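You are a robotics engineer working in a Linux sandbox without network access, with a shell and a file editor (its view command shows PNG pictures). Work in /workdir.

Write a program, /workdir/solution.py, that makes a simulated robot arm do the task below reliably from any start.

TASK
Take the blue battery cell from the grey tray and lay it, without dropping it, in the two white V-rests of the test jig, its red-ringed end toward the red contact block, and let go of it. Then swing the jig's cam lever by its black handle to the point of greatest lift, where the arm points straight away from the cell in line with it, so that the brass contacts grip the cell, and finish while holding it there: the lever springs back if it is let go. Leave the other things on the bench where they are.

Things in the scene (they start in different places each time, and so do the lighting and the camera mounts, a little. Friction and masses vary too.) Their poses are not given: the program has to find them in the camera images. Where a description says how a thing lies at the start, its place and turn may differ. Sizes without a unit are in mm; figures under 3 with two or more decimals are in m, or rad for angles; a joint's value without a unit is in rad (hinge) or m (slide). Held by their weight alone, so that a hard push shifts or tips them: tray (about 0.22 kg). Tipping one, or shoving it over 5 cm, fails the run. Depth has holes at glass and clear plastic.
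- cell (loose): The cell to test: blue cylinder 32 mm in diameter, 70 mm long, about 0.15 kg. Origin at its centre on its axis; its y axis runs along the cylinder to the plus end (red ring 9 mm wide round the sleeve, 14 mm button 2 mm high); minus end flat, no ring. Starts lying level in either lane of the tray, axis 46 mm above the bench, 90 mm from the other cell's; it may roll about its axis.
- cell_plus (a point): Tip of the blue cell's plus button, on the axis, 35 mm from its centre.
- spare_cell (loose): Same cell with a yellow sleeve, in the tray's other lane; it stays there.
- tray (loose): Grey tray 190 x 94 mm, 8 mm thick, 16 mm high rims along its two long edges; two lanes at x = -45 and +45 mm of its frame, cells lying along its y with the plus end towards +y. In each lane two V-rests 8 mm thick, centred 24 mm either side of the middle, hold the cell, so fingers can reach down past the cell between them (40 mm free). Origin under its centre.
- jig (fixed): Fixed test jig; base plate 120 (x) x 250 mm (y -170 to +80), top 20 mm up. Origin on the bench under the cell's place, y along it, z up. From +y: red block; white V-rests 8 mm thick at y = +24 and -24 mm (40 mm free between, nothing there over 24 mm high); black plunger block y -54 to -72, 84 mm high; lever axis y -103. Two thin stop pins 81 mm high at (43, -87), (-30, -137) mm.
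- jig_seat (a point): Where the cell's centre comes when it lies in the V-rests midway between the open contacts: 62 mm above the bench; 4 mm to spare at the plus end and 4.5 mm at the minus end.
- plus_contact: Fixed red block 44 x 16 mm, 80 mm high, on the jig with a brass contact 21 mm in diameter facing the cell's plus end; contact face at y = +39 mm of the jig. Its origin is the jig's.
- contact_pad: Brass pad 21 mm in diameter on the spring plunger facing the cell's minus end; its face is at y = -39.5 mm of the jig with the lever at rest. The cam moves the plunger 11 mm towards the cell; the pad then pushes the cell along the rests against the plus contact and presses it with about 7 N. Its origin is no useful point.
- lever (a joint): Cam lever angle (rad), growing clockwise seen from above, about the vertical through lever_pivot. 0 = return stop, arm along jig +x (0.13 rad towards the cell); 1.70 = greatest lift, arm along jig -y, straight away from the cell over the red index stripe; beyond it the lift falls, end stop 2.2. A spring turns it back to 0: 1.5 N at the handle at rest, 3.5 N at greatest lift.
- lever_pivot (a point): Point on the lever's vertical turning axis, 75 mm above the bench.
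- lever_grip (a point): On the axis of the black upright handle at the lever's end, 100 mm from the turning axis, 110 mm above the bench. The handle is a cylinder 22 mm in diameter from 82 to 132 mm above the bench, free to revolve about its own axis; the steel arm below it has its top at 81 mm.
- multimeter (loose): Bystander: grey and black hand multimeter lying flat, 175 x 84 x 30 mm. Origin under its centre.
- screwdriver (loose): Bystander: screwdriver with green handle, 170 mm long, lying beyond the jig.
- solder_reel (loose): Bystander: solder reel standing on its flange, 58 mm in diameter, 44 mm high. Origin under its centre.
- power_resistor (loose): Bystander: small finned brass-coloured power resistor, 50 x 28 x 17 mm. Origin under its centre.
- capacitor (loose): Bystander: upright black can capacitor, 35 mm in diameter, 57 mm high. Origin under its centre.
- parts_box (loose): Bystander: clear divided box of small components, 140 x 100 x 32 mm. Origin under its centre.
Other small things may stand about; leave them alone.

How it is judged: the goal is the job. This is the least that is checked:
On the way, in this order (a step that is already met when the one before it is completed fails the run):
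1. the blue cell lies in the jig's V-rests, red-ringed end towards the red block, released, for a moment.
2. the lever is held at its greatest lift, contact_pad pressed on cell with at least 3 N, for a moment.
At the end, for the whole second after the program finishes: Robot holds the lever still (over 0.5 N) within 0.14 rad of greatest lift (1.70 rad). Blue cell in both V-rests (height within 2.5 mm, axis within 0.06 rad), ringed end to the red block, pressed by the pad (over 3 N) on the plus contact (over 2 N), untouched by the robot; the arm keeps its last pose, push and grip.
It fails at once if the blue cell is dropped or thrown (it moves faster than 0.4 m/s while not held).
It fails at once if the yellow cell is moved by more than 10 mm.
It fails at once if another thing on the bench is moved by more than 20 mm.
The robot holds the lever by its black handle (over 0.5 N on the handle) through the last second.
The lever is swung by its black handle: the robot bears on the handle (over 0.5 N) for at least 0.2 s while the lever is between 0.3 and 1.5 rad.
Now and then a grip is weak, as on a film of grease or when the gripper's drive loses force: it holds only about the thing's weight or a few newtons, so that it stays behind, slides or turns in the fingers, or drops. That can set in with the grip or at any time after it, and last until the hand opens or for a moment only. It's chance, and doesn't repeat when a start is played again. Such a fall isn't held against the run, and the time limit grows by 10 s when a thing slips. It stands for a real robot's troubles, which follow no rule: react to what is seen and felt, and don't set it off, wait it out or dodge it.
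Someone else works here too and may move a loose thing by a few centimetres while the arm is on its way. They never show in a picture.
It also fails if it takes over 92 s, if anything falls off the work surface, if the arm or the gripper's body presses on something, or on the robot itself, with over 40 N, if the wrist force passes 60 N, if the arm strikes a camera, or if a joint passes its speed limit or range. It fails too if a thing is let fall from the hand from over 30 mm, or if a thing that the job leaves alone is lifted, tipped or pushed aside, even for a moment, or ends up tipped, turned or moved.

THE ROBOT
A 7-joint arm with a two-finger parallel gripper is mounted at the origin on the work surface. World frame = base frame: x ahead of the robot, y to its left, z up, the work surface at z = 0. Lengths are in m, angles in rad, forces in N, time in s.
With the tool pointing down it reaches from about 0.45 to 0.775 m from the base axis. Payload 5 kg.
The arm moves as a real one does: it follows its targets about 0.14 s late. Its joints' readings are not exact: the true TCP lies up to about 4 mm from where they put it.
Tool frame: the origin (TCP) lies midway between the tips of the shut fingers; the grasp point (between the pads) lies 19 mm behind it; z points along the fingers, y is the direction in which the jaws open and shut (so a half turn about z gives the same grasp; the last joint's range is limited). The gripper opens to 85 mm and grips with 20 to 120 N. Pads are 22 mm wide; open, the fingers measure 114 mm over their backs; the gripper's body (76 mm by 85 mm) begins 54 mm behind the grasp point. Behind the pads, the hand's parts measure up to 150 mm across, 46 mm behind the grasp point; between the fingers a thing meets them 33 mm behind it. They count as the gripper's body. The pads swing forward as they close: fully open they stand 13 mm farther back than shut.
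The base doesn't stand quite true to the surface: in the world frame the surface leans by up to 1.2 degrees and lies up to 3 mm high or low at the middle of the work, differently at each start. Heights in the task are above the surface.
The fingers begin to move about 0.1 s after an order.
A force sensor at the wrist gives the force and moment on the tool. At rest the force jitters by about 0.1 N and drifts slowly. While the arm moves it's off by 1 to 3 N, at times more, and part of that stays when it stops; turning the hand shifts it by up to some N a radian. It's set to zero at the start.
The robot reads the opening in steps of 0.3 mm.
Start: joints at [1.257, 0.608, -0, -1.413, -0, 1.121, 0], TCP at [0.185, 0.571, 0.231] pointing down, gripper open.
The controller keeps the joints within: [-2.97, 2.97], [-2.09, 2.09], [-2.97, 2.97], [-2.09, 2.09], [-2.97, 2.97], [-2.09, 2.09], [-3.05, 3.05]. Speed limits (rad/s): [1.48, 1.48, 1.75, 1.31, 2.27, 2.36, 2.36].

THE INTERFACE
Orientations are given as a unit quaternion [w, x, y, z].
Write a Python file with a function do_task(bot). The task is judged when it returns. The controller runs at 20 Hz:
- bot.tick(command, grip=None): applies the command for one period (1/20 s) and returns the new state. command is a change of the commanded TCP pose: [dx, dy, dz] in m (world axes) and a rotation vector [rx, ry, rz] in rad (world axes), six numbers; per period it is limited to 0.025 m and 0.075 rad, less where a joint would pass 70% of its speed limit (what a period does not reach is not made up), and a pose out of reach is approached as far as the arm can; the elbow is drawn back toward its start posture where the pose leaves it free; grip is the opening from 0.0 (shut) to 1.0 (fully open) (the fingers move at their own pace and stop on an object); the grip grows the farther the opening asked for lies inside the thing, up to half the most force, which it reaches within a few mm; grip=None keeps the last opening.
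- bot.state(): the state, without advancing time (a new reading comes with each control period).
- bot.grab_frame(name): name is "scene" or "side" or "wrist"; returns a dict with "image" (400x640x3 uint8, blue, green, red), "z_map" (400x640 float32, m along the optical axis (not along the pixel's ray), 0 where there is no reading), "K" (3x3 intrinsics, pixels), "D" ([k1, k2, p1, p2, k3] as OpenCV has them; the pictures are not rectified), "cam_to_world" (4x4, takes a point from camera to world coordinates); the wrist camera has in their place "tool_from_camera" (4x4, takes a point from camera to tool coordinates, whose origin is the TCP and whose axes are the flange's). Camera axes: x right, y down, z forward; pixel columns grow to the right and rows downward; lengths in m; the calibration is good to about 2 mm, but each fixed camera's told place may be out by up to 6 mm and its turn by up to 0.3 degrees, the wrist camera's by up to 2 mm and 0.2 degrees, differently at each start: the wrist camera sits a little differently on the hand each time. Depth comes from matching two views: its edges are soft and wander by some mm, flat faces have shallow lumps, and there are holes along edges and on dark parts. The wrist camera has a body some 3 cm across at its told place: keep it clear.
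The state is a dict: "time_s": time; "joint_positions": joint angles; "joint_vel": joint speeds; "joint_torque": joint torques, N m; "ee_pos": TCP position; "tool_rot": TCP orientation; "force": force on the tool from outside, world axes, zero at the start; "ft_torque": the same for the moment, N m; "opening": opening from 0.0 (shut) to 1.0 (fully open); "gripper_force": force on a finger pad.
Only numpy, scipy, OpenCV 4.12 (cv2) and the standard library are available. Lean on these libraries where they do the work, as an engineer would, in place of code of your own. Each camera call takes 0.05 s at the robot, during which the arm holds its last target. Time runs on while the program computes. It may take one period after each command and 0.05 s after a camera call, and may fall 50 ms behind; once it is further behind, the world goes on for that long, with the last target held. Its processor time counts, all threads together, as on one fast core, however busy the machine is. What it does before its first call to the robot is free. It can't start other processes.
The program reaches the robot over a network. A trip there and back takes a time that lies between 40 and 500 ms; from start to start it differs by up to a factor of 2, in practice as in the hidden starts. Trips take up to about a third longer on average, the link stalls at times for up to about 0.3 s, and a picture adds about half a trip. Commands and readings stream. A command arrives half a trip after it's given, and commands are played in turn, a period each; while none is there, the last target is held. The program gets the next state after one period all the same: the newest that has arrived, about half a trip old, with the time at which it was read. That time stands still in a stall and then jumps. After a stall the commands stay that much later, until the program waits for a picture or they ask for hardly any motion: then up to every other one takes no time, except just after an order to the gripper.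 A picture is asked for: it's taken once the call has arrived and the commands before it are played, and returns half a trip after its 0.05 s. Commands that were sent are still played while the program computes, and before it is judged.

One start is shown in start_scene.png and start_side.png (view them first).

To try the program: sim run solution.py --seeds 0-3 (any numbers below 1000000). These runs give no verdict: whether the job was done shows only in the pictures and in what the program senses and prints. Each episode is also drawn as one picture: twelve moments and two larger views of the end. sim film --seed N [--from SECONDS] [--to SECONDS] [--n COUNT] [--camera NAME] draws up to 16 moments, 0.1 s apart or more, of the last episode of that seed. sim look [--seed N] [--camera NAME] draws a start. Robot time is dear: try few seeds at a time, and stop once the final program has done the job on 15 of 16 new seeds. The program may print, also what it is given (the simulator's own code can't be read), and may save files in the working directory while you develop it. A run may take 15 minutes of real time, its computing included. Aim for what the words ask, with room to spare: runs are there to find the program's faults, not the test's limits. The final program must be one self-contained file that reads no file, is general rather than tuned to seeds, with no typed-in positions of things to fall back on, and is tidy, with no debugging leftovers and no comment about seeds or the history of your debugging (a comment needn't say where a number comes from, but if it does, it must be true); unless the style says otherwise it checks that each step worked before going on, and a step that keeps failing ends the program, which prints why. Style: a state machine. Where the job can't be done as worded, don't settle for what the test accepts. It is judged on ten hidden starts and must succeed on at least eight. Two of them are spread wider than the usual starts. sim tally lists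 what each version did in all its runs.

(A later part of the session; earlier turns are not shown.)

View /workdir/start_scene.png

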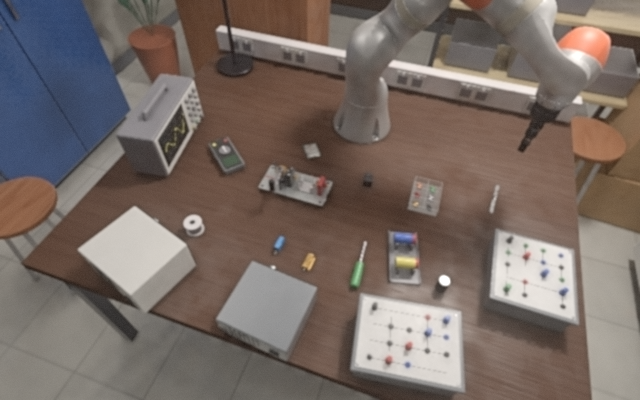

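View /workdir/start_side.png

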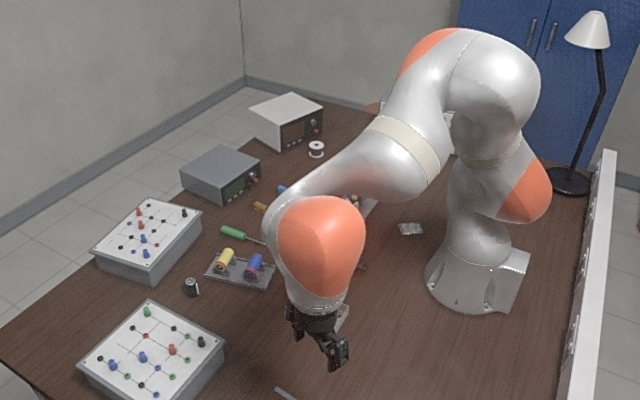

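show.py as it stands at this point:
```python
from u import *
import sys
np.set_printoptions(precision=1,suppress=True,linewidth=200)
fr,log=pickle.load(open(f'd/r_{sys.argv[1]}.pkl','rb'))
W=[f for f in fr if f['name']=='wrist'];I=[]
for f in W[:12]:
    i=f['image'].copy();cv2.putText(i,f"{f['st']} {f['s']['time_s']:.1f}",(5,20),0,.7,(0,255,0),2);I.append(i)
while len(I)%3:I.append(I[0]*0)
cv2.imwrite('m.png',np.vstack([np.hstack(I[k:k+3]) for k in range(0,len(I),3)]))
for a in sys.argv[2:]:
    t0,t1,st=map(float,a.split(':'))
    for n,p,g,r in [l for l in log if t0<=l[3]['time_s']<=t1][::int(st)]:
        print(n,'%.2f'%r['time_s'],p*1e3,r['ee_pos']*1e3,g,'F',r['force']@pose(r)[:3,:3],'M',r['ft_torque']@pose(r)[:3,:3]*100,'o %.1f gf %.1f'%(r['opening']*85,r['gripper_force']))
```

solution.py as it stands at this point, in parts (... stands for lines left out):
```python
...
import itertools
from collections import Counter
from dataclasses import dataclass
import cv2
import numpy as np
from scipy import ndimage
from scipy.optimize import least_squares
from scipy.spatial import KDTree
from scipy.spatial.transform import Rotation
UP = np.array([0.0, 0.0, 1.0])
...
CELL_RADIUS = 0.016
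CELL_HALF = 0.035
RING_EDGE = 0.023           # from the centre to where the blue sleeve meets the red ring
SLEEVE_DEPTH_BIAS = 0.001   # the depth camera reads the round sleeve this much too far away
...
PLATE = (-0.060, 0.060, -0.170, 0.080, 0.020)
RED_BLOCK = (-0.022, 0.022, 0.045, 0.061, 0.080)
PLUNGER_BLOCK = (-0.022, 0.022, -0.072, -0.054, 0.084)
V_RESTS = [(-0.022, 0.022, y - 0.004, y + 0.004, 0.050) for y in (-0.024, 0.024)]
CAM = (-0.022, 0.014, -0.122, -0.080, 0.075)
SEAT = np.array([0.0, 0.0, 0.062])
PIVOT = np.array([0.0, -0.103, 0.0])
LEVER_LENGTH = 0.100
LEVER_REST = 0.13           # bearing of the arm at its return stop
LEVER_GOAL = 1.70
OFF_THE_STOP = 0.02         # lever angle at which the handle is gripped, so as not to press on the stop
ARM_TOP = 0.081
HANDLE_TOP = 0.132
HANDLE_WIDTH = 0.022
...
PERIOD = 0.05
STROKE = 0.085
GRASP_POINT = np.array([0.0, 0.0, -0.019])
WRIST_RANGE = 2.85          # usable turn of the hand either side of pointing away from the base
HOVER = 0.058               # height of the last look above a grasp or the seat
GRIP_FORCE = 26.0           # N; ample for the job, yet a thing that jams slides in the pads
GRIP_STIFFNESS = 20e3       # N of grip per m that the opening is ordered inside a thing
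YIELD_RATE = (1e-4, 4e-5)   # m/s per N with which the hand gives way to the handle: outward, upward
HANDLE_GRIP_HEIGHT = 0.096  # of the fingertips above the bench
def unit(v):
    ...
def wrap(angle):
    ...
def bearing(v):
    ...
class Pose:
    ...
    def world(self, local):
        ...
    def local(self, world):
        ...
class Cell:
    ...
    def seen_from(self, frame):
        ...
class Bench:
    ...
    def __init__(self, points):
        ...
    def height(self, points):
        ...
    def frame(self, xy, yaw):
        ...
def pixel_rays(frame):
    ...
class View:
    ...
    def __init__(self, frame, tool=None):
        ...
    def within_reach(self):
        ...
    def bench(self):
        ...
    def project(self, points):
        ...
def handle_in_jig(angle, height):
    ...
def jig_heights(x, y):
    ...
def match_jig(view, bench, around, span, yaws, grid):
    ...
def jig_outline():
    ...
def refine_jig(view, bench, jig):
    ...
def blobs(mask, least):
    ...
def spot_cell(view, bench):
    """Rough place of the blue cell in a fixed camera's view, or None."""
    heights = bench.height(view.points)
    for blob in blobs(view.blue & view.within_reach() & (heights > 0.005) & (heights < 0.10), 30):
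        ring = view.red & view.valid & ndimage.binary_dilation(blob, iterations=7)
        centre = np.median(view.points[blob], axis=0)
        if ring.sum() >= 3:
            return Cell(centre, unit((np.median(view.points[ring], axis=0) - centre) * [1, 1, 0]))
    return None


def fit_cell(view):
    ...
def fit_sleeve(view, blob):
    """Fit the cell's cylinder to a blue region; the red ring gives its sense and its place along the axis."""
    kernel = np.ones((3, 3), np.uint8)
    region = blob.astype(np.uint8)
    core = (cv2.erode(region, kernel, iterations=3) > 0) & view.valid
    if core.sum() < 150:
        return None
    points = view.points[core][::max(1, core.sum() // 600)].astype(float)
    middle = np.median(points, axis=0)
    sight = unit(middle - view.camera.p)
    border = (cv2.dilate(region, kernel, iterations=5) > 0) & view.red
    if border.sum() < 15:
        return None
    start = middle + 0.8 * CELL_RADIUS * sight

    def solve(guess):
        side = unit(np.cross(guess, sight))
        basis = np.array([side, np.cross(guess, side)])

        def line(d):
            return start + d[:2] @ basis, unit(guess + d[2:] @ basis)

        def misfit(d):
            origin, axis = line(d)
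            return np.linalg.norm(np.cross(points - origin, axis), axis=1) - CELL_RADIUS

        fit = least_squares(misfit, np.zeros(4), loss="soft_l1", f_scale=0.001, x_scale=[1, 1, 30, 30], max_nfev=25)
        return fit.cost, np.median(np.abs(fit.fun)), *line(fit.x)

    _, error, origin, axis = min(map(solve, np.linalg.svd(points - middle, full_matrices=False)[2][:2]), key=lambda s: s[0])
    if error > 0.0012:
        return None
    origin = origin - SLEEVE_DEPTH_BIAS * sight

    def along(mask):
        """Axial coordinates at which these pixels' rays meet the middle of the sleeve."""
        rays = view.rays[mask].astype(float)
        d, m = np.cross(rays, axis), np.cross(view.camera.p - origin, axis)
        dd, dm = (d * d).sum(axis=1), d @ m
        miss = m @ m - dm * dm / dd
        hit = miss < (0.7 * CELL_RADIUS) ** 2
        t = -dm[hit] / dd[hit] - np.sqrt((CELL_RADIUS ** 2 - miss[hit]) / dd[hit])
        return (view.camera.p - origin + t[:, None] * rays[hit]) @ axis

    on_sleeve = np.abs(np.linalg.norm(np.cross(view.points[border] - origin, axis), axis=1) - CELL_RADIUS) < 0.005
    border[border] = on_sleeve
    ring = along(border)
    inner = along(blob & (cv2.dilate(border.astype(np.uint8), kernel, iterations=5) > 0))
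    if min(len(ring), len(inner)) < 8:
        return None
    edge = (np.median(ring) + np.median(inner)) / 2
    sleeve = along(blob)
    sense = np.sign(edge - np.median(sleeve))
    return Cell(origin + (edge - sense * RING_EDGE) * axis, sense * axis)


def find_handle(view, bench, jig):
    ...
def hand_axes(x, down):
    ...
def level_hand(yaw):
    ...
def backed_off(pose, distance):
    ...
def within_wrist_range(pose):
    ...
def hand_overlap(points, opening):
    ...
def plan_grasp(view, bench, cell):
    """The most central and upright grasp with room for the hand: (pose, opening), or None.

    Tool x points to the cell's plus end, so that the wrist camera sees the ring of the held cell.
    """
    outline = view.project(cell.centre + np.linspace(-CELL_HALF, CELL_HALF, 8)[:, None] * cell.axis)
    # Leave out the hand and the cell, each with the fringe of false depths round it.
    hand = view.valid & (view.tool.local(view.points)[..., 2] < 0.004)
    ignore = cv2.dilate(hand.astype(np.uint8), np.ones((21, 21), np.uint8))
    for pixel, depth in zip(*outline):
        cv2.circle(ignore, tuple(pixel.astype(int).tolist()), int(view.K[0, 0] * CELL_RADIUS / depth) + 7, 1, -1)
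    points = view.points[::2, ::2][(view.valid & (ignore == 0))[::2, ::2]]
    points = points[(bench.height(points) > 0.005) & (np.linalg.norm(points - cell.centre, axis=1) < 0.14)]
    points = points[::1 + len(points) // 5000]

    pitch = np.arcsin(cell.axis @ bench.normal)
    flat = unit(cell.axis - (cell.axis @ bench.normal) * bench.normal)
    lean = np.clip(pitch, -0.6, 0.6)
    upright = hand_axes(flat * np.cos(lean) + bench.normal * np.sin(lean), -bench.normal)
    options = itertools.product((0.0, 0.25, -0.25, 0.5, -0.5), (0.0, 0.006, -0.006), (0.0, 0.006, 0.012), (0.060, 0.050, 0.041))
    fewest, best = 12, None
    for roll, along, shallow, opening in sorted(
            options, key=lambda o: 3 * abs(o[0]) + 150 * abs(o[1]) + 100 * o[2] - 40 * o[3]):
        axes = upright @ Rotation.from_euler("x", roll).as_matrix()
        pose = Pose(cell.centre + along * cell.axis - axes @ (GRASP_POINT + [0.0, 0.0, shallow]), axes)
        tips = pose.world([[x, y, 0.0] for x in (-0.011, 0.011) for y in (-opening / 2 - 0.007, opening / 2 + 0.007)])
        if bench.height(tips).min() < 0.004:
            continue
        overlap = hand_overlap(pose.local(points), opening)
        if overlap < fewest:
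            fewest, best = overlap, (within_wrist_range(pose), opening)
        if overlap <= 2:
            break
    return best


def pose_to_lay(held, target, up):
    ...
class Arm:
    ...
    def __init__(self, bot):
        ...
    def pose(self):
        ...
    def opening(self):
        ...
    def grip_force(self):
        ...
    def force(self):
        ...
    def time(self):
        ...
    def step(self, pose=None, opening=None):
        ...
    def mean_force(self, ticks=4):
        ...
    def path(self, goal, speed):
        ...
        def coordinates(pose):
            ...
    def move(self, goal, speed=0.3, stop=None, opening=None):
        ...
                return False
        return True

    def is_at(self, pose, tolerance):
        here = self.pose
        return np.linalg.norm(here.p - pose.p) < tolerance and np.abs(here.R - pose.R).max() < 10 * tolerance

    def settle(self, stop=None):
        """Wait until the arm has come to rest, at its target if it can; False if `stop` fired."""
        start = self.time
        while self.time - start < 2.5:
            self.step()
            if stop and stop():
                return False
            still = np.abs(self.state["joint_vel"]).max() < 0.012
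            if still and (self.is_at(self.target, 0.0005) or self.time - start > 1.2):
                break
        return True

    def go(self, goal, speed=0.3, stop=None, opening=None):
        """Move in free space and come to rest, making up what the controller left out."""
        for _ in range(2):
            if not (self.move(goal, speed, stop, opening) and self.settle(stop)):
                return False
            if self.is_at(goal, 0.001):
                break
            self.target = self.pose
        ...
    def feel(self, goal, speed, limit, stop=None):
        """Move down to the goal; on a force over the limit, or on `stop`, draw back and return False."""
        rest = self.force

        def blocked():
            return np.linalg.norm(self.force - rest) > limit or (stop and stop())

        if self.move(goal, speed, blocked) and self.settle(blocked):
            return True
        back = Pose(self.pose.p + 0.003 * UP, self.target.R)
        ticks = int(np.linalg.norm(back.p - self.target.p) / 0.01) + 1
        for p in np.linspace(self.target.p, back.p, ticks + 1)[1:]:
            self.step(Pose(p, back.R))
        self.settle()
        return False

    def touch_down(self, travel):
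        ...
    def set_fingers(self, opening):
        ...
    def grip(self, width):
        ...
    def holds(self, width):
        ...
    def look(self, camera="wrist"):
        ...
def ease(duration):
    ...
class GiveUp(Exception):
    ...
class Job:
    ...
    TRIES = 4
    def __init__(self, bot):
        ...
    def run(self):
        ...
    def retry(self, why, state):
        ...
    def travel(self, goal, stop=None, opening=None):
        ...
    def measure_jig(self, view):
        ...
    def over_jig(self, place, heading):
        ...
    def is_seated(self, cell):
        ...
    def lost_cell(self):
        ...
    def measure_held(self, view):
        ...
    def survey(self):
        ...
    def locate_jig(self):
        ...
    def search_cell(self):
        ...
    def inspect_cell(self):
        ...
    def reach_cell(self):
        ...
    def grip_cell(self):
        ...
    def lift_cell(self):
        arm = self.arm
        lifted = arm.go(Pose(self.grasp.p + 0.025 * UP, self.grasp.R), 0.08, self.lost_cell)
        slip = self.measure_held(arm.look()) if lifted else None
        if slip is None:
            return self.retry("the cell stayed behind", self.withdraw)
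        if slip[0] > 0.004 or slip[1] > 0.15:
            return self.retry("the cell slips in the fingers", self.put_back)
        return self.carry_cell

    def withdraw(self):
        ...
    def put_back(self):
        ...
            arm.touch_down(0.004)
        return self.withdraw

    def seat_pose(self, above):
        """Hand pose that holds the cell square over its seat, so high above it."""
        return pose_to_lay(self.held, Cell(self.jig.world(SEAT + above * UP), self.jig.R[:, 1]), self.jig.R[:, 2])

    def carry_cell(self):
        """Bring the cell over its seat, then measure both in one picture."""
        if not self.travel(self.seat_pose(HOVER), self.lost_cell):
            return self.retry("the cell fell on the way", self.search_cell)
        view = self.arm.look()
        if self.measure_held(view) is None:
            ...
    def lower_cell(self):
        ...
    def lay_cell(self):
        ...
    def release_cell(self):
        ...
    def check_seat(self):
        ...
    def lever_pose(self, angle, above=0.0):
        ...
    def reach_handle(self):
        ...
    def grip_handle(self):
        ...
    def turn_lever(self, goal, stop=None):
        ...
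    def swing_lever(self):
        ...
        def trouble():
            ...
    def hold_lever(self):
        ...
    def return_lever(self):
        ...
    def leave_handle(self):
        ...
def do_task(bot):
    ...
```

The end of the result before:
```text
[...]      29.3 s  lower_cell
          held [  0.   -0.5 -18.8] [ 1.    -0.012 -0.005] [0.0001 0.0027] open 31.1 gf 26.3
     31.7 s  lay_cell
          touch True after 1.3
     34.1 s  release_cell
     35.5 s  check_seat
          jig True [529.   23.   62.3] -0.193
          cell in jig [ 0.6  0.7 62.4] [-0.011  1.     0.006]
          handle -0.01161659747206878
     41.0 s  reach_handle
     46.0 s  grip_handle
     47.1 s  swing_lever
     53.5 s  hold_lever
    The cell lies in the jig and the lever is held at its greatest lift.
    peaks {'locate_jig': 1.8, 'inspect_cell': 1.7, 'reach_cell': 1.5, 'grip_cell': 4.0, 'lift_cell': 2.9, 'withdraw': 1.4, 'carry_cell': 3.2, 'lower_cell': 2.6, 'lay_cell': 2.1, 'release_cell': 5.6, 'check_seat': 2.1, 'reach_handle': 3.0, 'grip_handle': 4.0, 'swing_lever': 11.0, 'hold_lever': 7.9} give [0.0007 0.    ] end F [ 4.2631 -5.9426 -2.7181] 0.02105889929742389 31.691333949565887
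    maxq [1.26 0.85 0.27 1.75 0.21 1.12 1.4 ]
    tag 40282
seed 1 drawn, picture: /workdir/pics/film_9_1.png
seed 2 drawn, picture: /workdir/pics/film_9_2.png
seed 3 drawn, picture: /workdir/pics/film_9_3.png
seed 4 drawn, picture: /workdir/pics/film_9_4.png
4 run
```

```bash
cd /workdir; python3 show.py 40282 14:16:1 42:47:4| cut -c1-170; sim film --seed 4 --from 14 --to 17 --n 8 --camera wrist
```

View /workdir/pics/film_9_2.png

```text
grip_cell 14.01 [484.6 286.6  27.2] [484.6 286.6  27.2] None F [ 0.5 -0.3 -0.2] M [-0.8  1.9  0.1] o 50.4 gf 0.0
grip_cell 14.04 [484.6 286.6  27.2] [484.6 286.6  27.2] None F [ 0.8 -0.4 -0.1] M [-0.3  1.6 -0.8] o 45.7 gf 0.0
grip_cell 14.09 [484.6 286.6  27.2] [484.6 286.6  27.2] None F [ 0.4 -0.1 -0. ] M [-0.5  2.3  0.2] o 38.3 gf 0.0
grip_cell 14.15 [484.6 286.6  27.2] [484.7 286.5  27.2] None F [-0.9 -2.2 -3.2] M [ 33.  -12.5  -0.2] o 31.1 gf 20.1
grip_cell 14.20 [484.6 286.6  27.2] [484.7 286.6  27.2] None F [-0.6 -0.5 -2.6] M [ 6.4 -9.   0. ] o 31.1 gf 26.3
grip_cell 14.25 [484.6 286.6  27.2] [484.7 286.6  27.2] None F [-0.  -0.6 -2.4] M [ 6.  -8.  -0.1] o 31.1 gf 26.3
grip_cell 14.32 [484.6 286.6  27.2] [484.7 286.6  27.2] None F [ 0.1 -0.6 -2.3] M [ 7.2 -7.7 -0.3] o 31.1 gf 26.3
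grip_cell 14.37 [484.6 286.6  27.2] [484.7 286.6  27.2] None F [ 0.1 -0.5 -2.4] M [ 6.1 -6.1 -1.9] o 31.1 gf 26.3
lift_cell 14.41 [484.6 286.6  27.8] [484.7 286.6  27.2] None F [ 0.3 -0.6 -2.2] M [ 7.3 -5.5 -1.1] o 31.1 gf 26.3
lift_cell 14.46 [484.6 286.6  29.5] [484.6 286.6  27.2] None F [ 0.5 -0.4  0.3] M [ 4.5  5.2 -0.9] o 31.7 gf 6.3
lift_cell 14.51 [484.6 286.6  32.3] [484.6 286.6  27.2] None F [ 0.4 -0.3 -0.2] M [ 4.4  4.8 -1. ] o 31.7 gf 4.1
lift_cell 14.57 [484.6 286.6  35.8] [484.6 286.6  27.2] None F [ 0.6 -0.4  0. ] M [ 4.6  4.5 -1.1] o 31.7 gf 3.8
lift_cell 14.62 [484.6 286.6  39.7] [484.6 286.6  27.2] None F [ 0.5 -0.5 -0.3] M [ 4.4  5.4 -0.9] o 31.7 gf 3.8
lift_cell 14.67 [484.6 286.6  43.5] [484.6 286.6  27.2] None F [ 0.9 -0.5  0.1] M [ 4.8  4.8 -1. ] o 31.7 gf 3.8
lift_cell 14.72 [484.6 286.6  47. ] [484.6 286.6  27.2] None F [ 0.5 -0.4  0.5] M [ 3.9  2.5 -0.8] o 31.7 gf 3.7
lift_cell 14.75 [484.6 286.6  49.8] [484.6 286.6  27.4] None F [ 0.4 -0.2  0.7] M [ 0.9  2.5 -1.4] o 31.7 gf 3.7
lift_cell 14.80 [484.6 286.6  51.5] [484.6 286.5  28.1] None F [0.2 0.1 0.6] M [-1.3  2.  -1.5] o 31.7 gf 3.7
lift_cell 14.88 [484.6 286.6  52.2] [484.6 286.5  30.5] None F [0.5 0.3 1.4] M [-5.8  1.8 -1.6] o 31.7 gf 3.6
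lift_cell 14.92 [484.6 286.6  52.2] [484.6 286.5  32.6] None F [0.5 0.6 1.1] M [-9.6  1.5 -0.7] o 31.7 gf 3.4
lift_cell 14.97 [484.6 286.6  52.2] [484.6 286.5  35.4] None F [ 0.3 -0.2 -0. ] M [-3.8  2.3 -1.2] o 31.7 gf 3.3
lift_cell 15.02 [484.6 286.6  52.2] [484.7 286.5  38. ] None F [-0.   0.5  0.9] M [-12.9   1.6  -1.3] o 31.7 gf 3.1
lift_cell 15.07 [484.6 286.6  52.2] [484.7 286.5  40.9] None F [0.  0.7 0.7] M [-19.3   1.6  -0.7] o 31.7 gf 3.0
lift_cell 15.09 [484.6 286.6  52.2] [484.7 286.5  42.5] None F [-0.3  0.8  0.7] M [-20.9   1.5  -0.6] o 31.7 gf 2.9
lift_cell 15.14 [484.6 286.6  52.2] [484.7 286.5  45.5] None F [0.7 0.9 0.7] M [-21.5   1.7  -1.9] o 31.7 gf 3.1
lift_cell 15.20 [484.6 286.6  52.2] [484.8 286.6  48.4] None F [ 0.2  1.  -1.2] M [-19.6   1.8  -0.3] o 31.1 gf 3.6
lift_cell 15.24 [484.6 286.6  52.2] [484.8 286.6  50. ] None F [ 0.2  0.7 -1.6] M [-16.5   1.9  -0.3] o 30.6 gf 3.5
lift_cell 15.28 [484.6 286.6  52.2] [484.8 286.6  50.9] None F [ 0.3  0.6 -1. ] M [-12.2   2.   -0.5] o 30.6 gf 0.9
lift_cell 15.34 [484.6 286.6  52.2] [484.7 286.6  51.6] None F [ 0.3  0.2 -0.3] M [-2.5  2.3 -0.2] o 30.6 gf 0.0
withdraw 15.39 [484.6 286.6  52.2] [484.7 286.6  51.9] 0.7058823529411764 F [ 0.3  0.1 -0.2] M [-0.3  1.5  0.1] o 30.6 gf 0.0
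withdraw 15.43 [484.6 286.6  52.2] [484.7 286.6  52. ] None F [ 0.1 -0.3 -0.1] M [-0.1  1.4 -0.5] o 30.6 gf 0.0
withdraw 15.48 [484.6 286.6  52.2] [484.7 286.6  52.1] None F [ 0.1 -0.4 -0. ] M [-0.4  1.9  0.2] o 30.6 gf 0.0
withdraw 15.54 [484.6 286.6  52.2] [484.7 286.6  52.1] None F [ 0.2 -0.1 -0.2] M [ 0.6  1.5 -0.3] o 30.6 gf 0.0
withdraw 15.59 [484.6 286.6  52.2] [484.6 286.6  52.1] None F [ 0.3 -0.3  0.1] M [-0.4  1.8  0.3] o 30.6 gf 0.0
withdraw 15.66 [484.6 286.6  52.2] [484.6 286.6  52.2] None F [ 0.2 -0.1  0.1] M [-0.3  1.8  0.1] o 30.6 gf 0.0
withdraw 15.72 [484.6 286.6  52.2] [484.6 286.6  52.2] None F [ 0.2 -0.2 -0.1] M [0.  1.1 0. ] o 30.6 gf 0.0
withdraw 15.77 [484.6 286.6  52.2] [484.6 286.6  52.2] None F [ 0.  -0.3 -0.1] M [-0.1  1.5 -0.4] o 32.9 gf 0.0
withdraw 15.82 [484.6 286.6  52.2] [484.6 286.6  52.2] None F [ 0.2 -0.2  0.1] M [-0.3  1.7  0.3] o 40.0 gf 0.0
withdraw 15.87 [484.6 286.6  52.2] [484.6 286.6  52.2] None F [ 0.3 -0.2 -0.2] M [-0.9  1.9  0.3] o 47.5 gf 0.0
withdraw 15.92 [484.6 286.6  52.2] [484.6 286.6  52.2] None F [ 0.4 -0.2  0.1] M [-0.6  1.8  0.4] o 54.9 gf 0.0
withdraw 15.96 [484.6 286.6  52.2] [484.6 286.6  52.2] None F [ 0.4 -0.2 -0.1] M [-0.7  1.9 -0.5] o 59.6 gf 0.0
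withdraw 15.98 [484.6 286.6  52.2] [484.6 286.6  52.2] None F [ 0.4 -0.1 -0.1] M [-0.1  1.6 -0.4] o 59.9 gf 0.0
withdraw 15.98 [484.6 286.6  52.2] [484.6 286.6  52.2] None F [ 0.4 -0.1 -0.1] M [-0.1  1.6 -0.4] o 59.9 gf 0.0
reach_handle 42.00 [610.  -86.3 145.4] [594.6 -78.2 153.9] None F [ 0.8 -0.8 -0.4] M [2.5 7.1 1.6] o 54.9 gf 0.0
reach_handle 42.20 [610.  -86.3 145.4] [608.4 -85.5 146.2] None F [ 0.7 -0.5  0.1] M [1.8 4.7 0.5] o 54.9 gf 0.0
reach_handle 42.39 [610.  -86.3 145.4] [609.9 -86.2 145.5] None F [ 0.1 -1.3  0. ] M [4.  1.8 0.7] o 54.9 gf 0.0
reach_handle 42.62 [610.  -86.3 145.4] [610.  -86.3 145.4] None F [ 0.1 -1.4 -0.1] M [3.5 2.1 1.8] o 54.9 gf 0.0
reach_handle 42.81 [610.  -86.3 145.4] [610.  -86.3 145.4] None F [ 0.3 -1.4 -0.2] M [4.  2.4 1.3] o 54.9 gf 0.0
reach_handle 43.00 [610.  -86.3 145.4] [610.  -86.3 145.4] None F [ 0.  -1.3 -0.2] M [3.6 1.6 0.5] o 54.9 gf 0.0
reach_handle 43.21 [610.  -86.3 145.4] [610.  -86.3 145.4] None F [ 0.4 -1.2 -0.3] M [3.2 1.8 1.2] o 54.9 gf 0.0
reach_handle 43.41 [610.  -86.3 145.4] [610.  -86.3 145.4] None F [ 0.2 -1.2 -0.1] M [3.7 2.9 1. ] o 54.9 gf 0.0
reach_handle 43.60 [610.  -86.3 145.4] [610.  -86.3 145.4] None F [ 0.4 -1.1 -0.2] M [4.3 2.  0.4] o 54.9 gf 0.0
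reach_handle 43.79 [610.  -86.3 145.4] [610.  -86.3 145.4] None F [ 0.1 -1.3 -0.1] M [3.3 2.3 0.9] o 54.9 gf 0.0
reach_handle 43.98 [610.  -86.3 145.4] [610.  -86.3 145.4] None F [ 0.4 -1.3 -0.2] M [3.8 2.8 1.3] o 54.9 gf 0.0
reach_handle 44.16 [610.  -86.3 145.4] [610.  -86.3 145.4] None F [ 0.2 -1.3 -0.3] M [3.7 2.1 0.8] o 54.9 gf 0.0
reach_handle 44.40 [610.  -86.3 145.2] [610.  -86.3 145.4] None F [ 0.2 -1.2  0.1] M [4.  2.7 0.9] o 54.9 gf 0.0
reach_handle 44.59 [609.9 -86.3 139.8] [610.  -86.3 145.4] None F [ 0.5 -1.1 -0.2] M [4.  2.6 0.5] o 54.9 gf 0.0
reach_handle 44.74 [609.8 -86.3 128.8] [610.  -86.3 145.4] None F [ 0.1 -1.3 -0.1] M [4.  1.7 0.8] o 54.9 gf 0.0
reach_handle 45.01 [609.6 -86.4 115.4] [610.  -86.3 141.2] None F [-0.3 -1.4 -0.2] M [4.  1.8 1.4] o 54.9 gf 0.0
reach_handle 45.21 [609.4 -86.4 103.4] [609.9 -86.3 131.4] None F [-0.1 -1.2 -0.6] M [3.3 0.8 1.1] o 54.9 gf 0.0
reach_handle 45.41 [609.3 -86.4  96.4] [609.7 -86.4 118.4] None F [ 0.2 -1.3 -0.2] M [4.  1.8 0.8] o 54.9 gf 0.0
reach_handle 45.60 [609.3 -86.4  95.4] [609.5 -86.4 106.5] None F [ 0.2 -1.4  0.2] M [4.  2.2 1. ] o 54.9 gf 0.0
reach_handle 45.78 [609.3 -86.4  95.4] [609.3 -86.4  98.6] None F [-0.  -0.9  0. ] M [3.5 1.4 1.3] o 54.9 gf 0.0
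grip_handle 46.00 [609.3 -86.4  95.4] [609.3 -86.4  95.6] None F [-0.  -1.2  0.2] M [3.4 1.4 1.3] o 54.9 gf 0.0
grip_handle 46.20 [609.3 -86.4  95.4] [609.3 -86.4  95.5] 0.2411764705882353 F [-0.3 -1.2 -0.1] M [4.  0.8 1.1] o 54.9 gf 0.0
grip_handle 46.39 [609.3 -86.4  95.4] [609.3 -86.4  95.4] None F [ 0.  -1.  -0.1] M [3.6 0.9 0.9] o 54.9 gf 0.0
grip_handle 46.61 [609.3 -86.4  95.4] [609.3 -86.4  95.4] None F [ 0. -1. -0.] M [3.8 1.4 0.5] o 51.6 gf 0.0
grip_handle 46.80 [609.3 -86.4  95.4] [609.3 -86.4  95.5] None F [ 0.4 -3.2 -1.8] M [41.3  5.6  1.3] o 23.1 gf 0.9
grip_handle 46.99 [609.3 -86.4  95.4] [609.4 -86.3  95.5] None F [-0.3 -2.5 -2.9] M [29.3 -5.5  1.1] o 21.1 gf 31.7
picture: /workdir/pics/part_0_4.png
```

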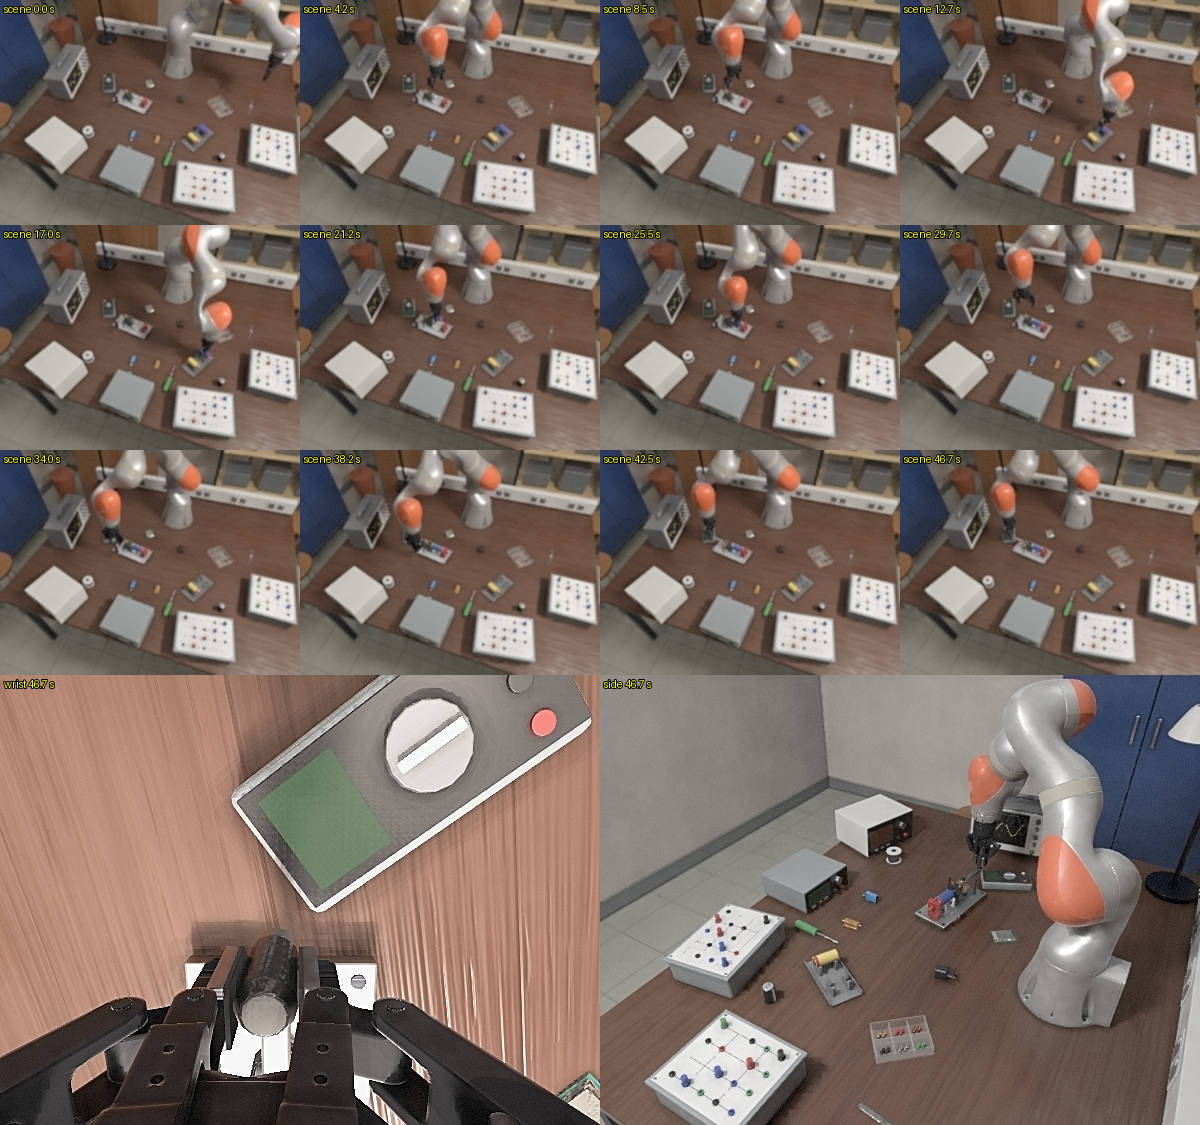

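```bash
cd /workdir; python3 - <<'E'
s=open('solution.py').read()
def between(a,b,new):
    global s
    i=s.index(a);j=s.index(b,i); s=s[:i]+new+s[j:]
between("    def settle(self","    def go(",'''    def settle(self, stop=None):
        """Wait until the hand is at its target or has come to rest short of it; False if `stop` fired."""
        start = since = self.time
        last = self.pose
        while self.time - start < 2.5:
            self.step()
            if stop and stop():
                return False
            if not self.is_at(last, 0.0002):
                since, last = self.time, self.pose
            if self.is_at(self.target, 0.0004) or (self.time - since > 0.3 and self.time - start > 1.0):
                break
        return True

''')
open('solution.py','w').write(s)
E
cat > x2.py <<'E'
def _extra(j):
    st=j.arm.step; done=[]
    def step(pose=None,opening=None):
        if j.state.__name__=='carry_cell' and not done and np.linalg.norm(j.arm.target.p[:2]-j.jig.p[:2])<0.16:
            done.append(1); opening=0.04; print('      FORCED DROP',j.arm.time)
        st(pose,opening)
    j.arm.step=step
E
cat solution.py hook.py x2.py > dev.py; sim run dev.py --seeds 5
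```

```text
seed 5: ran (54.15 s, 0.18 s of it while the program computed)
  peaks (forces smoothed over 0.04 s; joint_speed as a share of its limit): {'wrist_N': 11.56, 'joint_speed': 0.46}
  printed:
      0.0 s  survey
          match 0.83 [ 0.547 -0.     0.002] -0.04
      0.4 s  locate_jig
          match 0.75 [ 0.547  0.005 -0.004] -0.09
          jig True [547.8   5.9  57.6] -0.099
      5.1 s  inspect_cell
          cell in jig [-186.3  239.    47. ] [ 0.137  0.991 -0.   ]
      7.8 s  reach_cell
     11.5 s  grip_cell
     12.2 s  lift_cell
             the cell stayed behind
     13.2 s  withdraw
     14.6 s  inspect_cell
          cell in jig [-185.1  239.3   47. ] [0.125 0.992 0.006]
     15.9 s  reach_cell
     19.3 s  grip_cell
     20.1 s  lift_cell
          held [ -0.1  -0.1 -19.3] [1.    0.008 0.009] [0.0003 0.0034] open 31.1 gf 26.5
     21.4 s  carry_cell
          FORCED DROP 22.7583
             the cell fell on the way
     23.1 s  search_cell
     24.8 s  inspect_cell
          cell in jig [-145.5  149.    16.9] [0.4   0.916 0.004]
     26.5 s  reach_cell
     30.0 s  grip_cell
     30.8 s  lift_cell
          held [-0.3  0.1 -7.2] [ 1.    -0.005  0.007] [0.0003 0.0022] open 30.8 gf 22.2
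     32.1 s  carry_cell
          held [-0.2  0.1 -7.1] [ 1.    -0.005  0.007] [0.0001 0.0002] open 30.8 gf 22.2
          jig True [547.3   6.2  58.1] -0.094
     34.8 s  lower_cell
          held [-0.2 -0.1 -7.1] [1.    0.    0.006] [0.     0.0006] open 30.8 gf 22.2
     37.0 s  lay_cell
          touch True after 0.6
     38.9 s  release_cell
     40.2 s  check_seat
          jig True [549.5   3.8  57.9] -0.098
          cell in jig [ 0.5  1.1 62.8] [-0.007  1.     0.012]
          handle -0.008365250216814335
     43.2 s  reach_handle
     46.0 s  grip_handle
     47.1 s  swing_lever
     52.1 s  hold_lever
    The cell lies in the jig and the lever is held at its greatest lift.
    peaks {'locate_jig': 1.8, 'inspect_cell': 2.5, 'reach_cell': 1.9, 'grip_cell': 10.5, 'lift_cell': 7.0, 'withdraw': 1.4, 'carry_cell': 3.2, 'search_cell': 4.5, 'lower_cell': 2.3, 'lay_cell': 3.9, 'release_cell': 10.5, 'check_seat': 1.6, 'reach_handle': 1.9, 'grip_handle': 3.5, 'swing_lever': 13.4, 'hold_lever': 10.6} give [0.0009 0.    ] end F [ 8.444  -5.0019 -2.7319] 0.02105889929742389 32.214927077293396
    maxq [1.26 0.89 0.26 1.99 0.24 1.12 1.66]
    tag 11575
seed 5 drawn, picture: /workdir/pics/film_10_5.png
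1 run
```

```bash
cd /workdir; python3 show.py 11575 11.9:13.3:2 | cut -c1-170
```

View /workdir/m.png

```text
grip_cell 11.93 [387.4 262.5  28.8] [387.4 262.5  28.8] None F [0.2 0.3 0. ] M [-1.8 -2.2 -0.5] o 43.3 gf 0.0
grip_cell 12.03 [387.4 262.5  28.8] [387.5 262.5  28.8] None F [-0.4 -0.1 -4.2] M [  2.8 -14.3   0.3] o 31.1 gf 24.1
grip_cell 12.12 [387.4 262.5  28.8] [387.5 262.5  28.9] None F [-0.5  0.1 -2.9] M [  0.4 -10.3  -0.3] o 31.1 gf 26.4
grip_cell 12.21 [387.4 262.5  28.8] [387.5 262.5  28.9] None F [-0.4  0.3 -2.3] M [-0.2 -7.1 -0.2] o 31.1 gf 26.4
lift_cell 12.28 [387.4 262.5  29.4] [387.5 262.5  28.9] None F [-0.4  0.1 -2.7] M [-0.6 -7.8  0. ] o 31.1 gf 26.4
lift_cell 12.43 [387.4 262.5  34. ] [387.5 262.5  28.8] None F [ 0.2  0.5 -0.1] M [-6.1  0.1 -1.3] o 31.7 gf 4.3
lift_cell 12.52 [387.4 262.5  41.3] [387.5 262.5  28.8] None F [0.  0.3 0.2] M [-6.2  0.2 -0.4] o 31.7 gf 4.2
lift_cell 12.62 [387.4 262.5  48.7] [387.4 262.5  29.3] None F [-0.2  0.6  0.8] M [-9.  -2.6 -1.4] o 31.7 gf 4.1
lift_cell 12.72 [387.4 262.5  53.2] [387.4 262.5  32.1] None F [-0.1  1.1  0.7] M [-16.3  -1.8  -1.2] o 31.7 gf 3.9
lift_cell 12.82 [387.4 262.5  53.8] [387.5 262.5  37.9] None F [-0.1  1.2  0.8] M [-21.2  -3.3  -0.6] o 31.7 gf 3.6
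lift_cell 12.92 [387.4 262.5  53.8] [387.5 262.5  44.2] None F [-0.3  0.9  0.4] M [-19.3  -2.5  -0.9] o 31.7 gf 3.2
lift_cell 13.03 [387.4 262.5  53.8] [387.6 262.6  50.3] None F [-0.1  0.1 -1.1] M [-11.8  -1.8  -1. ] o 31.1 gf 4.0
lift_cell 13.12 [387.4 262.5  53.8] [387.6 262.6  52.9] None F [-0.   0.3 -0.2] M [-11.   -3.   -1.3] o 30.6 gf 0.7
withdraw 13.22 [387.4 262.5  53.8] [387.5 262.5  53.6] 0.7058823529411764 F [-0.2  0.1  0.1] M [-3.6 -2.8 -1.5] o 30.6 gf 0.0
```

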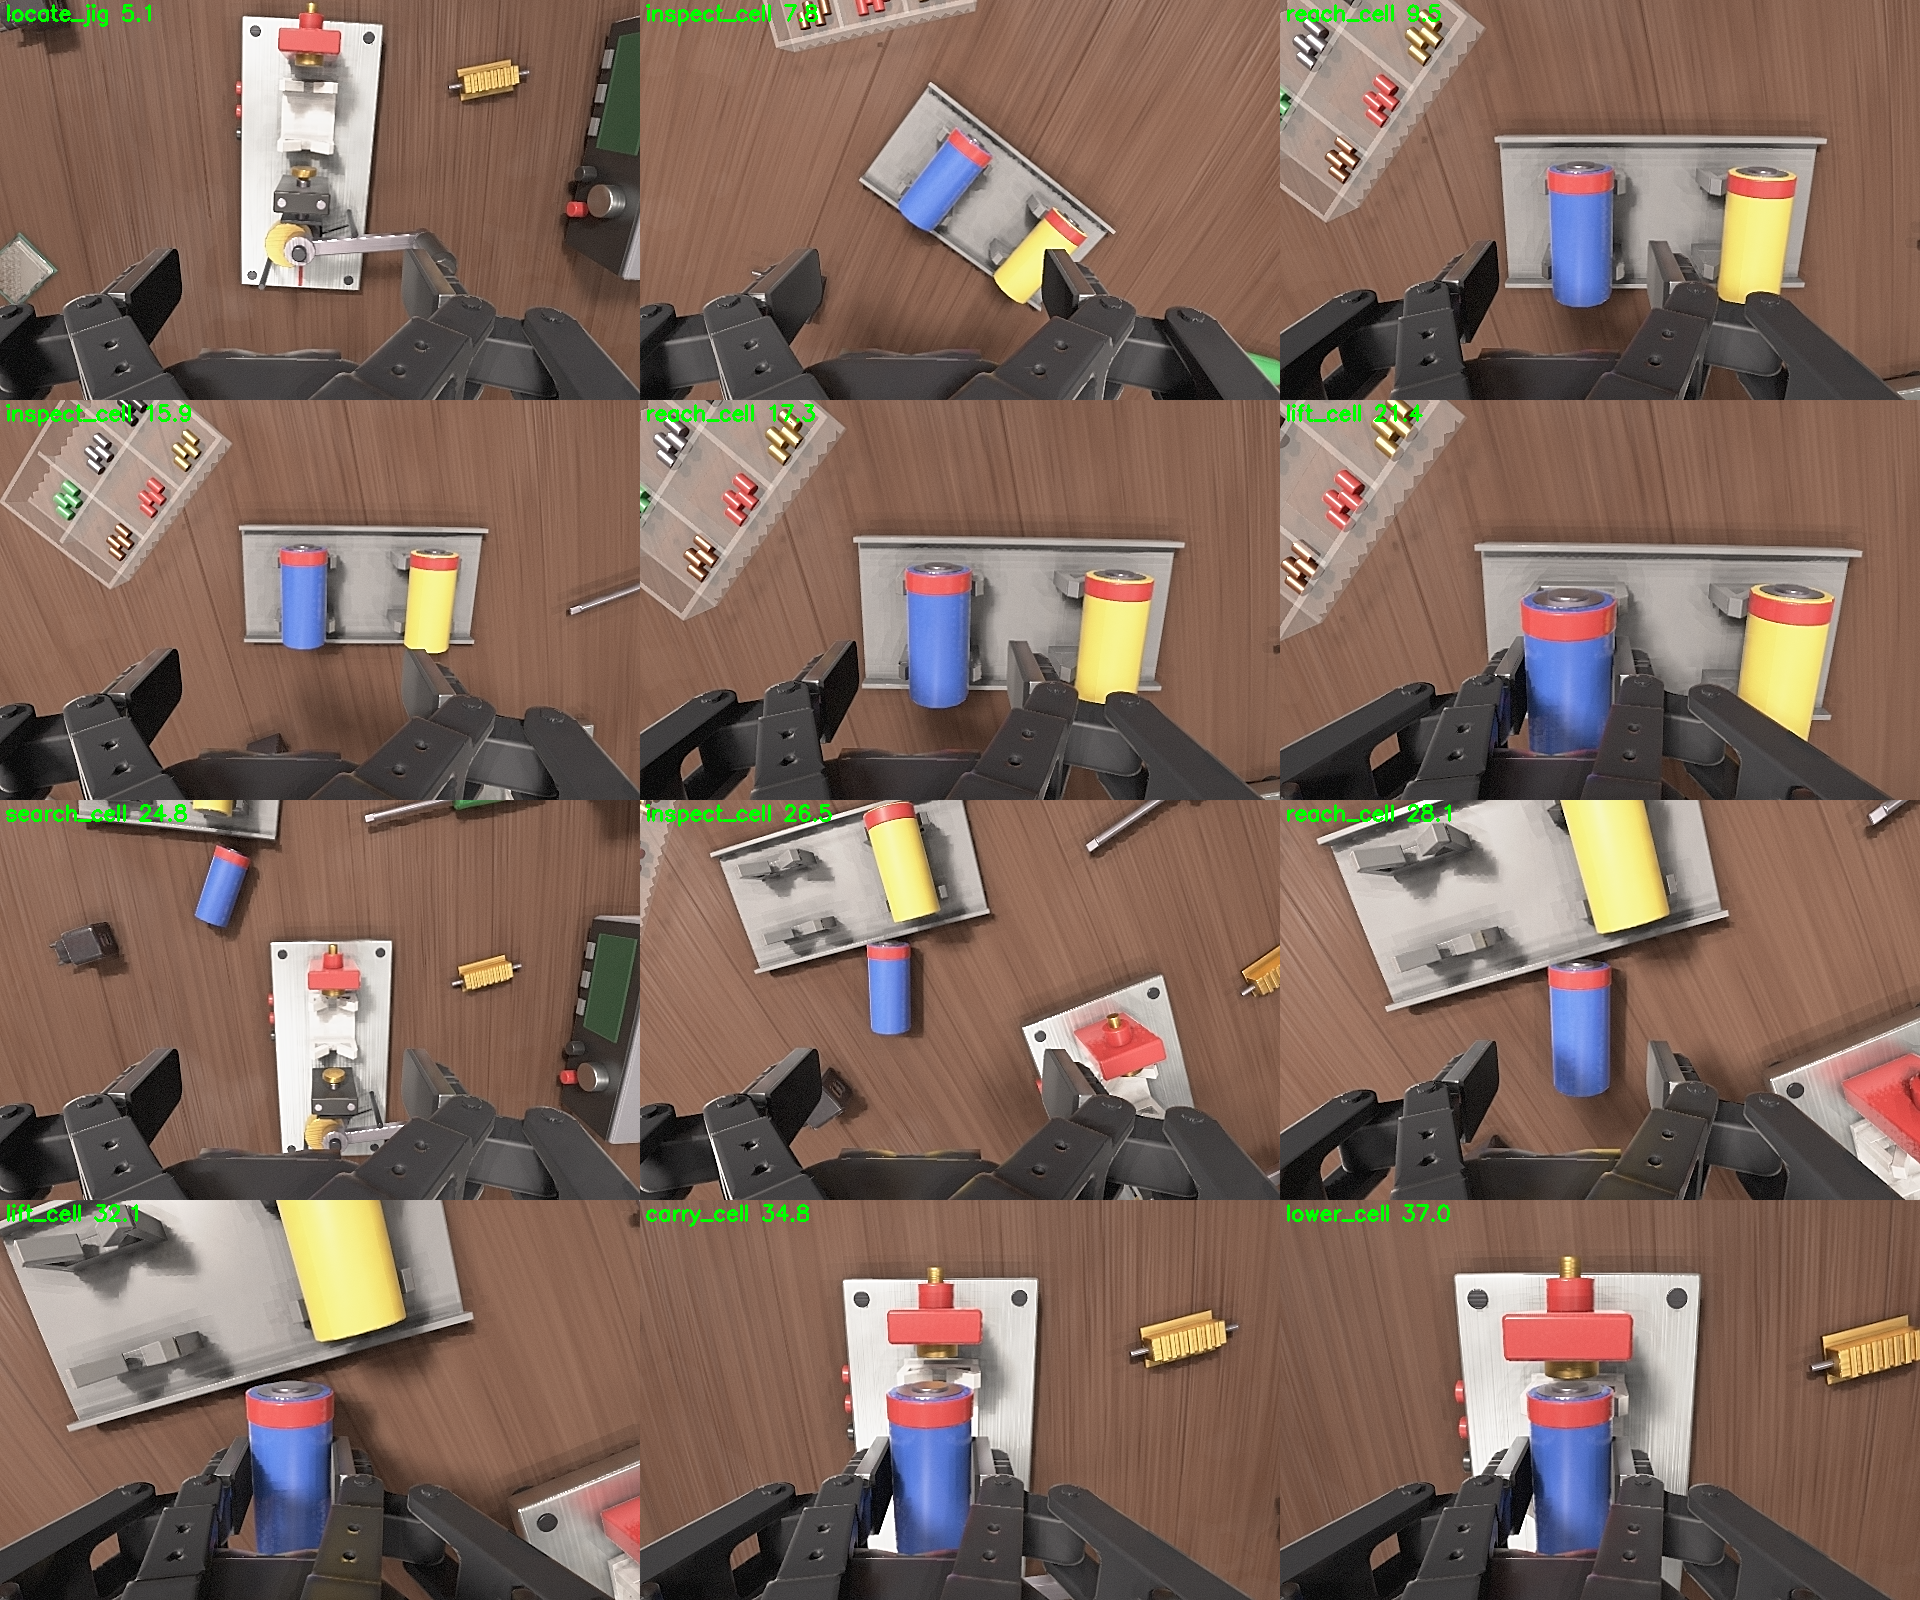

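```bash
cd /workdir; python3 - <<'E'
s=open('solution.py').read()
def rep(a,b,n=1):
    global s
    assert s.count(a)==n,(a,s.count(a)); s=s.replace(a,b)
rep('''        centre = np.median(view.points[blob], axis=0)
''','''        ring &= heights > np.median(heights[blob]) - 0.015
        centre = np.median(view.points[blob], axis=0)
''')
rep('''    if min(len(ring), len(inner)) < 8:
        return None
    edge = (np.median(ring) + np.median(inner)) / 2
    sleeve = along(blob)
    sense = np.sign(edge - np.median(sleeve))
''','''    if len(ring) < 15:
        return None
    inner = inner[np.abs(inner - np.median(ring)) < 0.01]
    if len(inner) < 15:
        return None
    edge = (np.median(ring) + np.median(inner)) / 2
    sense = np.sign(edge - np.median(along(blob)))
''')
rep("(0.0, 0.006, 0.012), (0.060","(0.0, 0.0075, 0.012), (0.060")
rep("if self.move(goal, speed, blocked) and self.settle(blocked):","if self.move(goal, speed, blocked) and self.settle(blocked) and self.is_at(goal, 0.003):")
open('solution.py','w').write(s)
E
cat > x2.py <<'E'
def _extra(j):
    st=j.arm.step; done=[]; pend=[]
    def step(pose=None,opening=None):
        n=j.state.__name__; p=j.arm.target.p
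        if pend: 
            pend[0]-=1
            if pend[0]==0: pend.clear(); opening=0.0305
        if n in('carry_cell','lower_cell') and len(done)<len(PLAN) and j.arm.grip_force>5 and (not done or j.grasp is not done[-1]):
            k,d=PLAN[len(done)]; dj=np.linalg.norm(p[:2]-j.jig.p[:2]); dt=np.linalg.norm(p[:2]-j.grasp.p[:2])
            if (k=='j' and dj<d) or (k=='t' and dt>d) or (k=='l' and n=='lower_cell' and p[2]<d):
                done.append(j.grasp); opening=0.035; pend.append(5); print('      FORCED DROP',k,d,j.arm.time)
        st(pose,opening)
    j.arm.step=step
E
run(){ (cat solution.py hook.py x2.py; echo "PLAN=$2") > dev.py; sim run dev.py --seeds $1 | grep -v -e 'match' -e 'jig True' ; }
run 6 "[('j',.04),('l',.095)]"; run 7 "[('t',.012),('j',.075)]"
```

```text
seed 6: ran (55.37 s, 0.13 s of it while the program computed)
  peaks (forces smoothed over 0.04 s; joint_speed as a share of its limit): {'wrist_N': 19.32, 'joint_speed': 0.5}
  printed:
      0.0 s  survey
      0.2 s  locate_jig
      5.5 s  inspect_cell
          cell in jig [ -2.1 446.2  46.1] [0.028 1.    0.003]
      9.0 s  reach_cell
     12.4 s  grip_cell
     13.2 s  lift_cell
          held [ -0.2   0.  -18.5] [1.    0.008 0.007] [0.0005 0.006 ] open 31.1 gf 24.9
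     14.5 s  carry_cell
          FORCED DROP j 0.04 16.9
             the cell fell on the way
     17.4 s  search_cell
     19.3 s  inspect_cell
          cell in jig [-97.9 -67.9  16.4] [-0.993  0.118 -0.007]
     25.6 s  reach_cell
     29.2 s  grip_cell
     29.9 s  lift_cell
          held [  0.5   0.1 -10.7] [ 0.993  0.12  -0.005] [0.001  0.0002] open 31.4 gf 41.9
     31.2 s  carry_cell
          held [  0.2  -0.1 -10.6] [ 0.993  0.121 -0.002] [0.0003 0.0032] open 31.4 gf 41.8
     38.6 s  lower_cell
          FORCED DROP l 0.095 38.95
             the cell fell over the jig
     39.9 s  release_cell
     41.3 s  check_seat
          cell in jig [-0.1 -0.8 62. ] [-0.018  1.    -0.003]
          handle -0.02099427491544059
     44.3 s  reach_handle
     47.1 s  grip_handle
     48.2 s  swing_lever
     53.1 s  hold_lever
    The cell lies in the jig and the lever is held at its greatest lift.
    peaks {'locate_jig': 2.1, 'inspect_cell': 3.0, 'reach_cell': 2.8, 'grip_cell': 24.8, 'lift_cell': 20.0, 'carry_cell': 4.0, 'search_cell': 1.8, 'lower_cell': 3.3, 'release_cell': 1.3, 'check_seat': 1.5, 'reach_handle': 3.3, 'grip_handle': 4.3, 'swing_lever': 9.0, 'hold_lever': 8.1} give [0.0001 0.0001] end F [ 6.1068 -3.8704 -2.2466] 0.02105889929742389 29.252423644065857
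    maxq [1.26 0.99 0.64 2.01 0.45 1.12 2.64]
    tag 25508
seed 6 drawn, picture: /workdir/pics/film_11_6.png
1 run
seed 7: ran (26.36 s, 0.28 s of it while the program computed)
  peaks (forces smoothed over 0.04 s; joint_speed as a share of its limit): {'wrist_N': 3.34, 'joint_speed': 0.7}
  printed:
      0.0 s  survey
      0.3 s  locate_jig
      4.8 s  search_cell
      6.5 s  inspect_cell
          cell in jig [ 17.2 317.3  46.7] [-0.667  0.745  0.008]
      9.4 s  reach_cell
     13.1 s  grip_cell
     14.1 s  lift_cell
          held [ -0.   -1.1 -19. ] [ 1.    -0.002  0.01 ] [0.0001 0.001 ] open 31.1 gf 25.6
     15.5 s  carry_cell
          FORCED DROP t 0.012 16.325
             the cell fell on the way
     16.8 s  search_cell
     18.4 s  inspect_cell
          cell in jig [125.7 387.3  17. ] [-0.356  0.935  0.004]
             the fingers have no room beside the cell
     21.7 s  inspect_cell
          cell in jig [125.4 387.1  16.9] [-0.351  0.936 -0.001]
             the fingers have no room beside the cell
     22.8 s  inspect_cell
          cell in jig [125.6 387.1  17. ] [-0.346  0.938  0.   ]
             the fingers have no room beside the cell
     23.5 s  inspect_cell
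          cell in jig [125.6 387.   16.9] [-0.35   0.937 -0.   ]
    STOP inspect_cell failed 4 times, last because the fingers have no room beside the cell
    peaks {'locate_jig': 3.6, 'search_cell': 3.2, 'inspect_cell': 2.2, 'reach_cell': 2.1, 'grip_cell': 2.9, 'lift_cell': 3.0, 'carry_cell': 2.7} give [0. 0.] end F [ 0.4276 -0.1042  0.2764] 0.08512540983606556 0.0
    maxq [1.26 1.19 0.13 1.8  0.1  1.43 1.62]
    tag 80020
seed 7 drawn, picture: /workdir/pics/film_12_7.png
1 run
```

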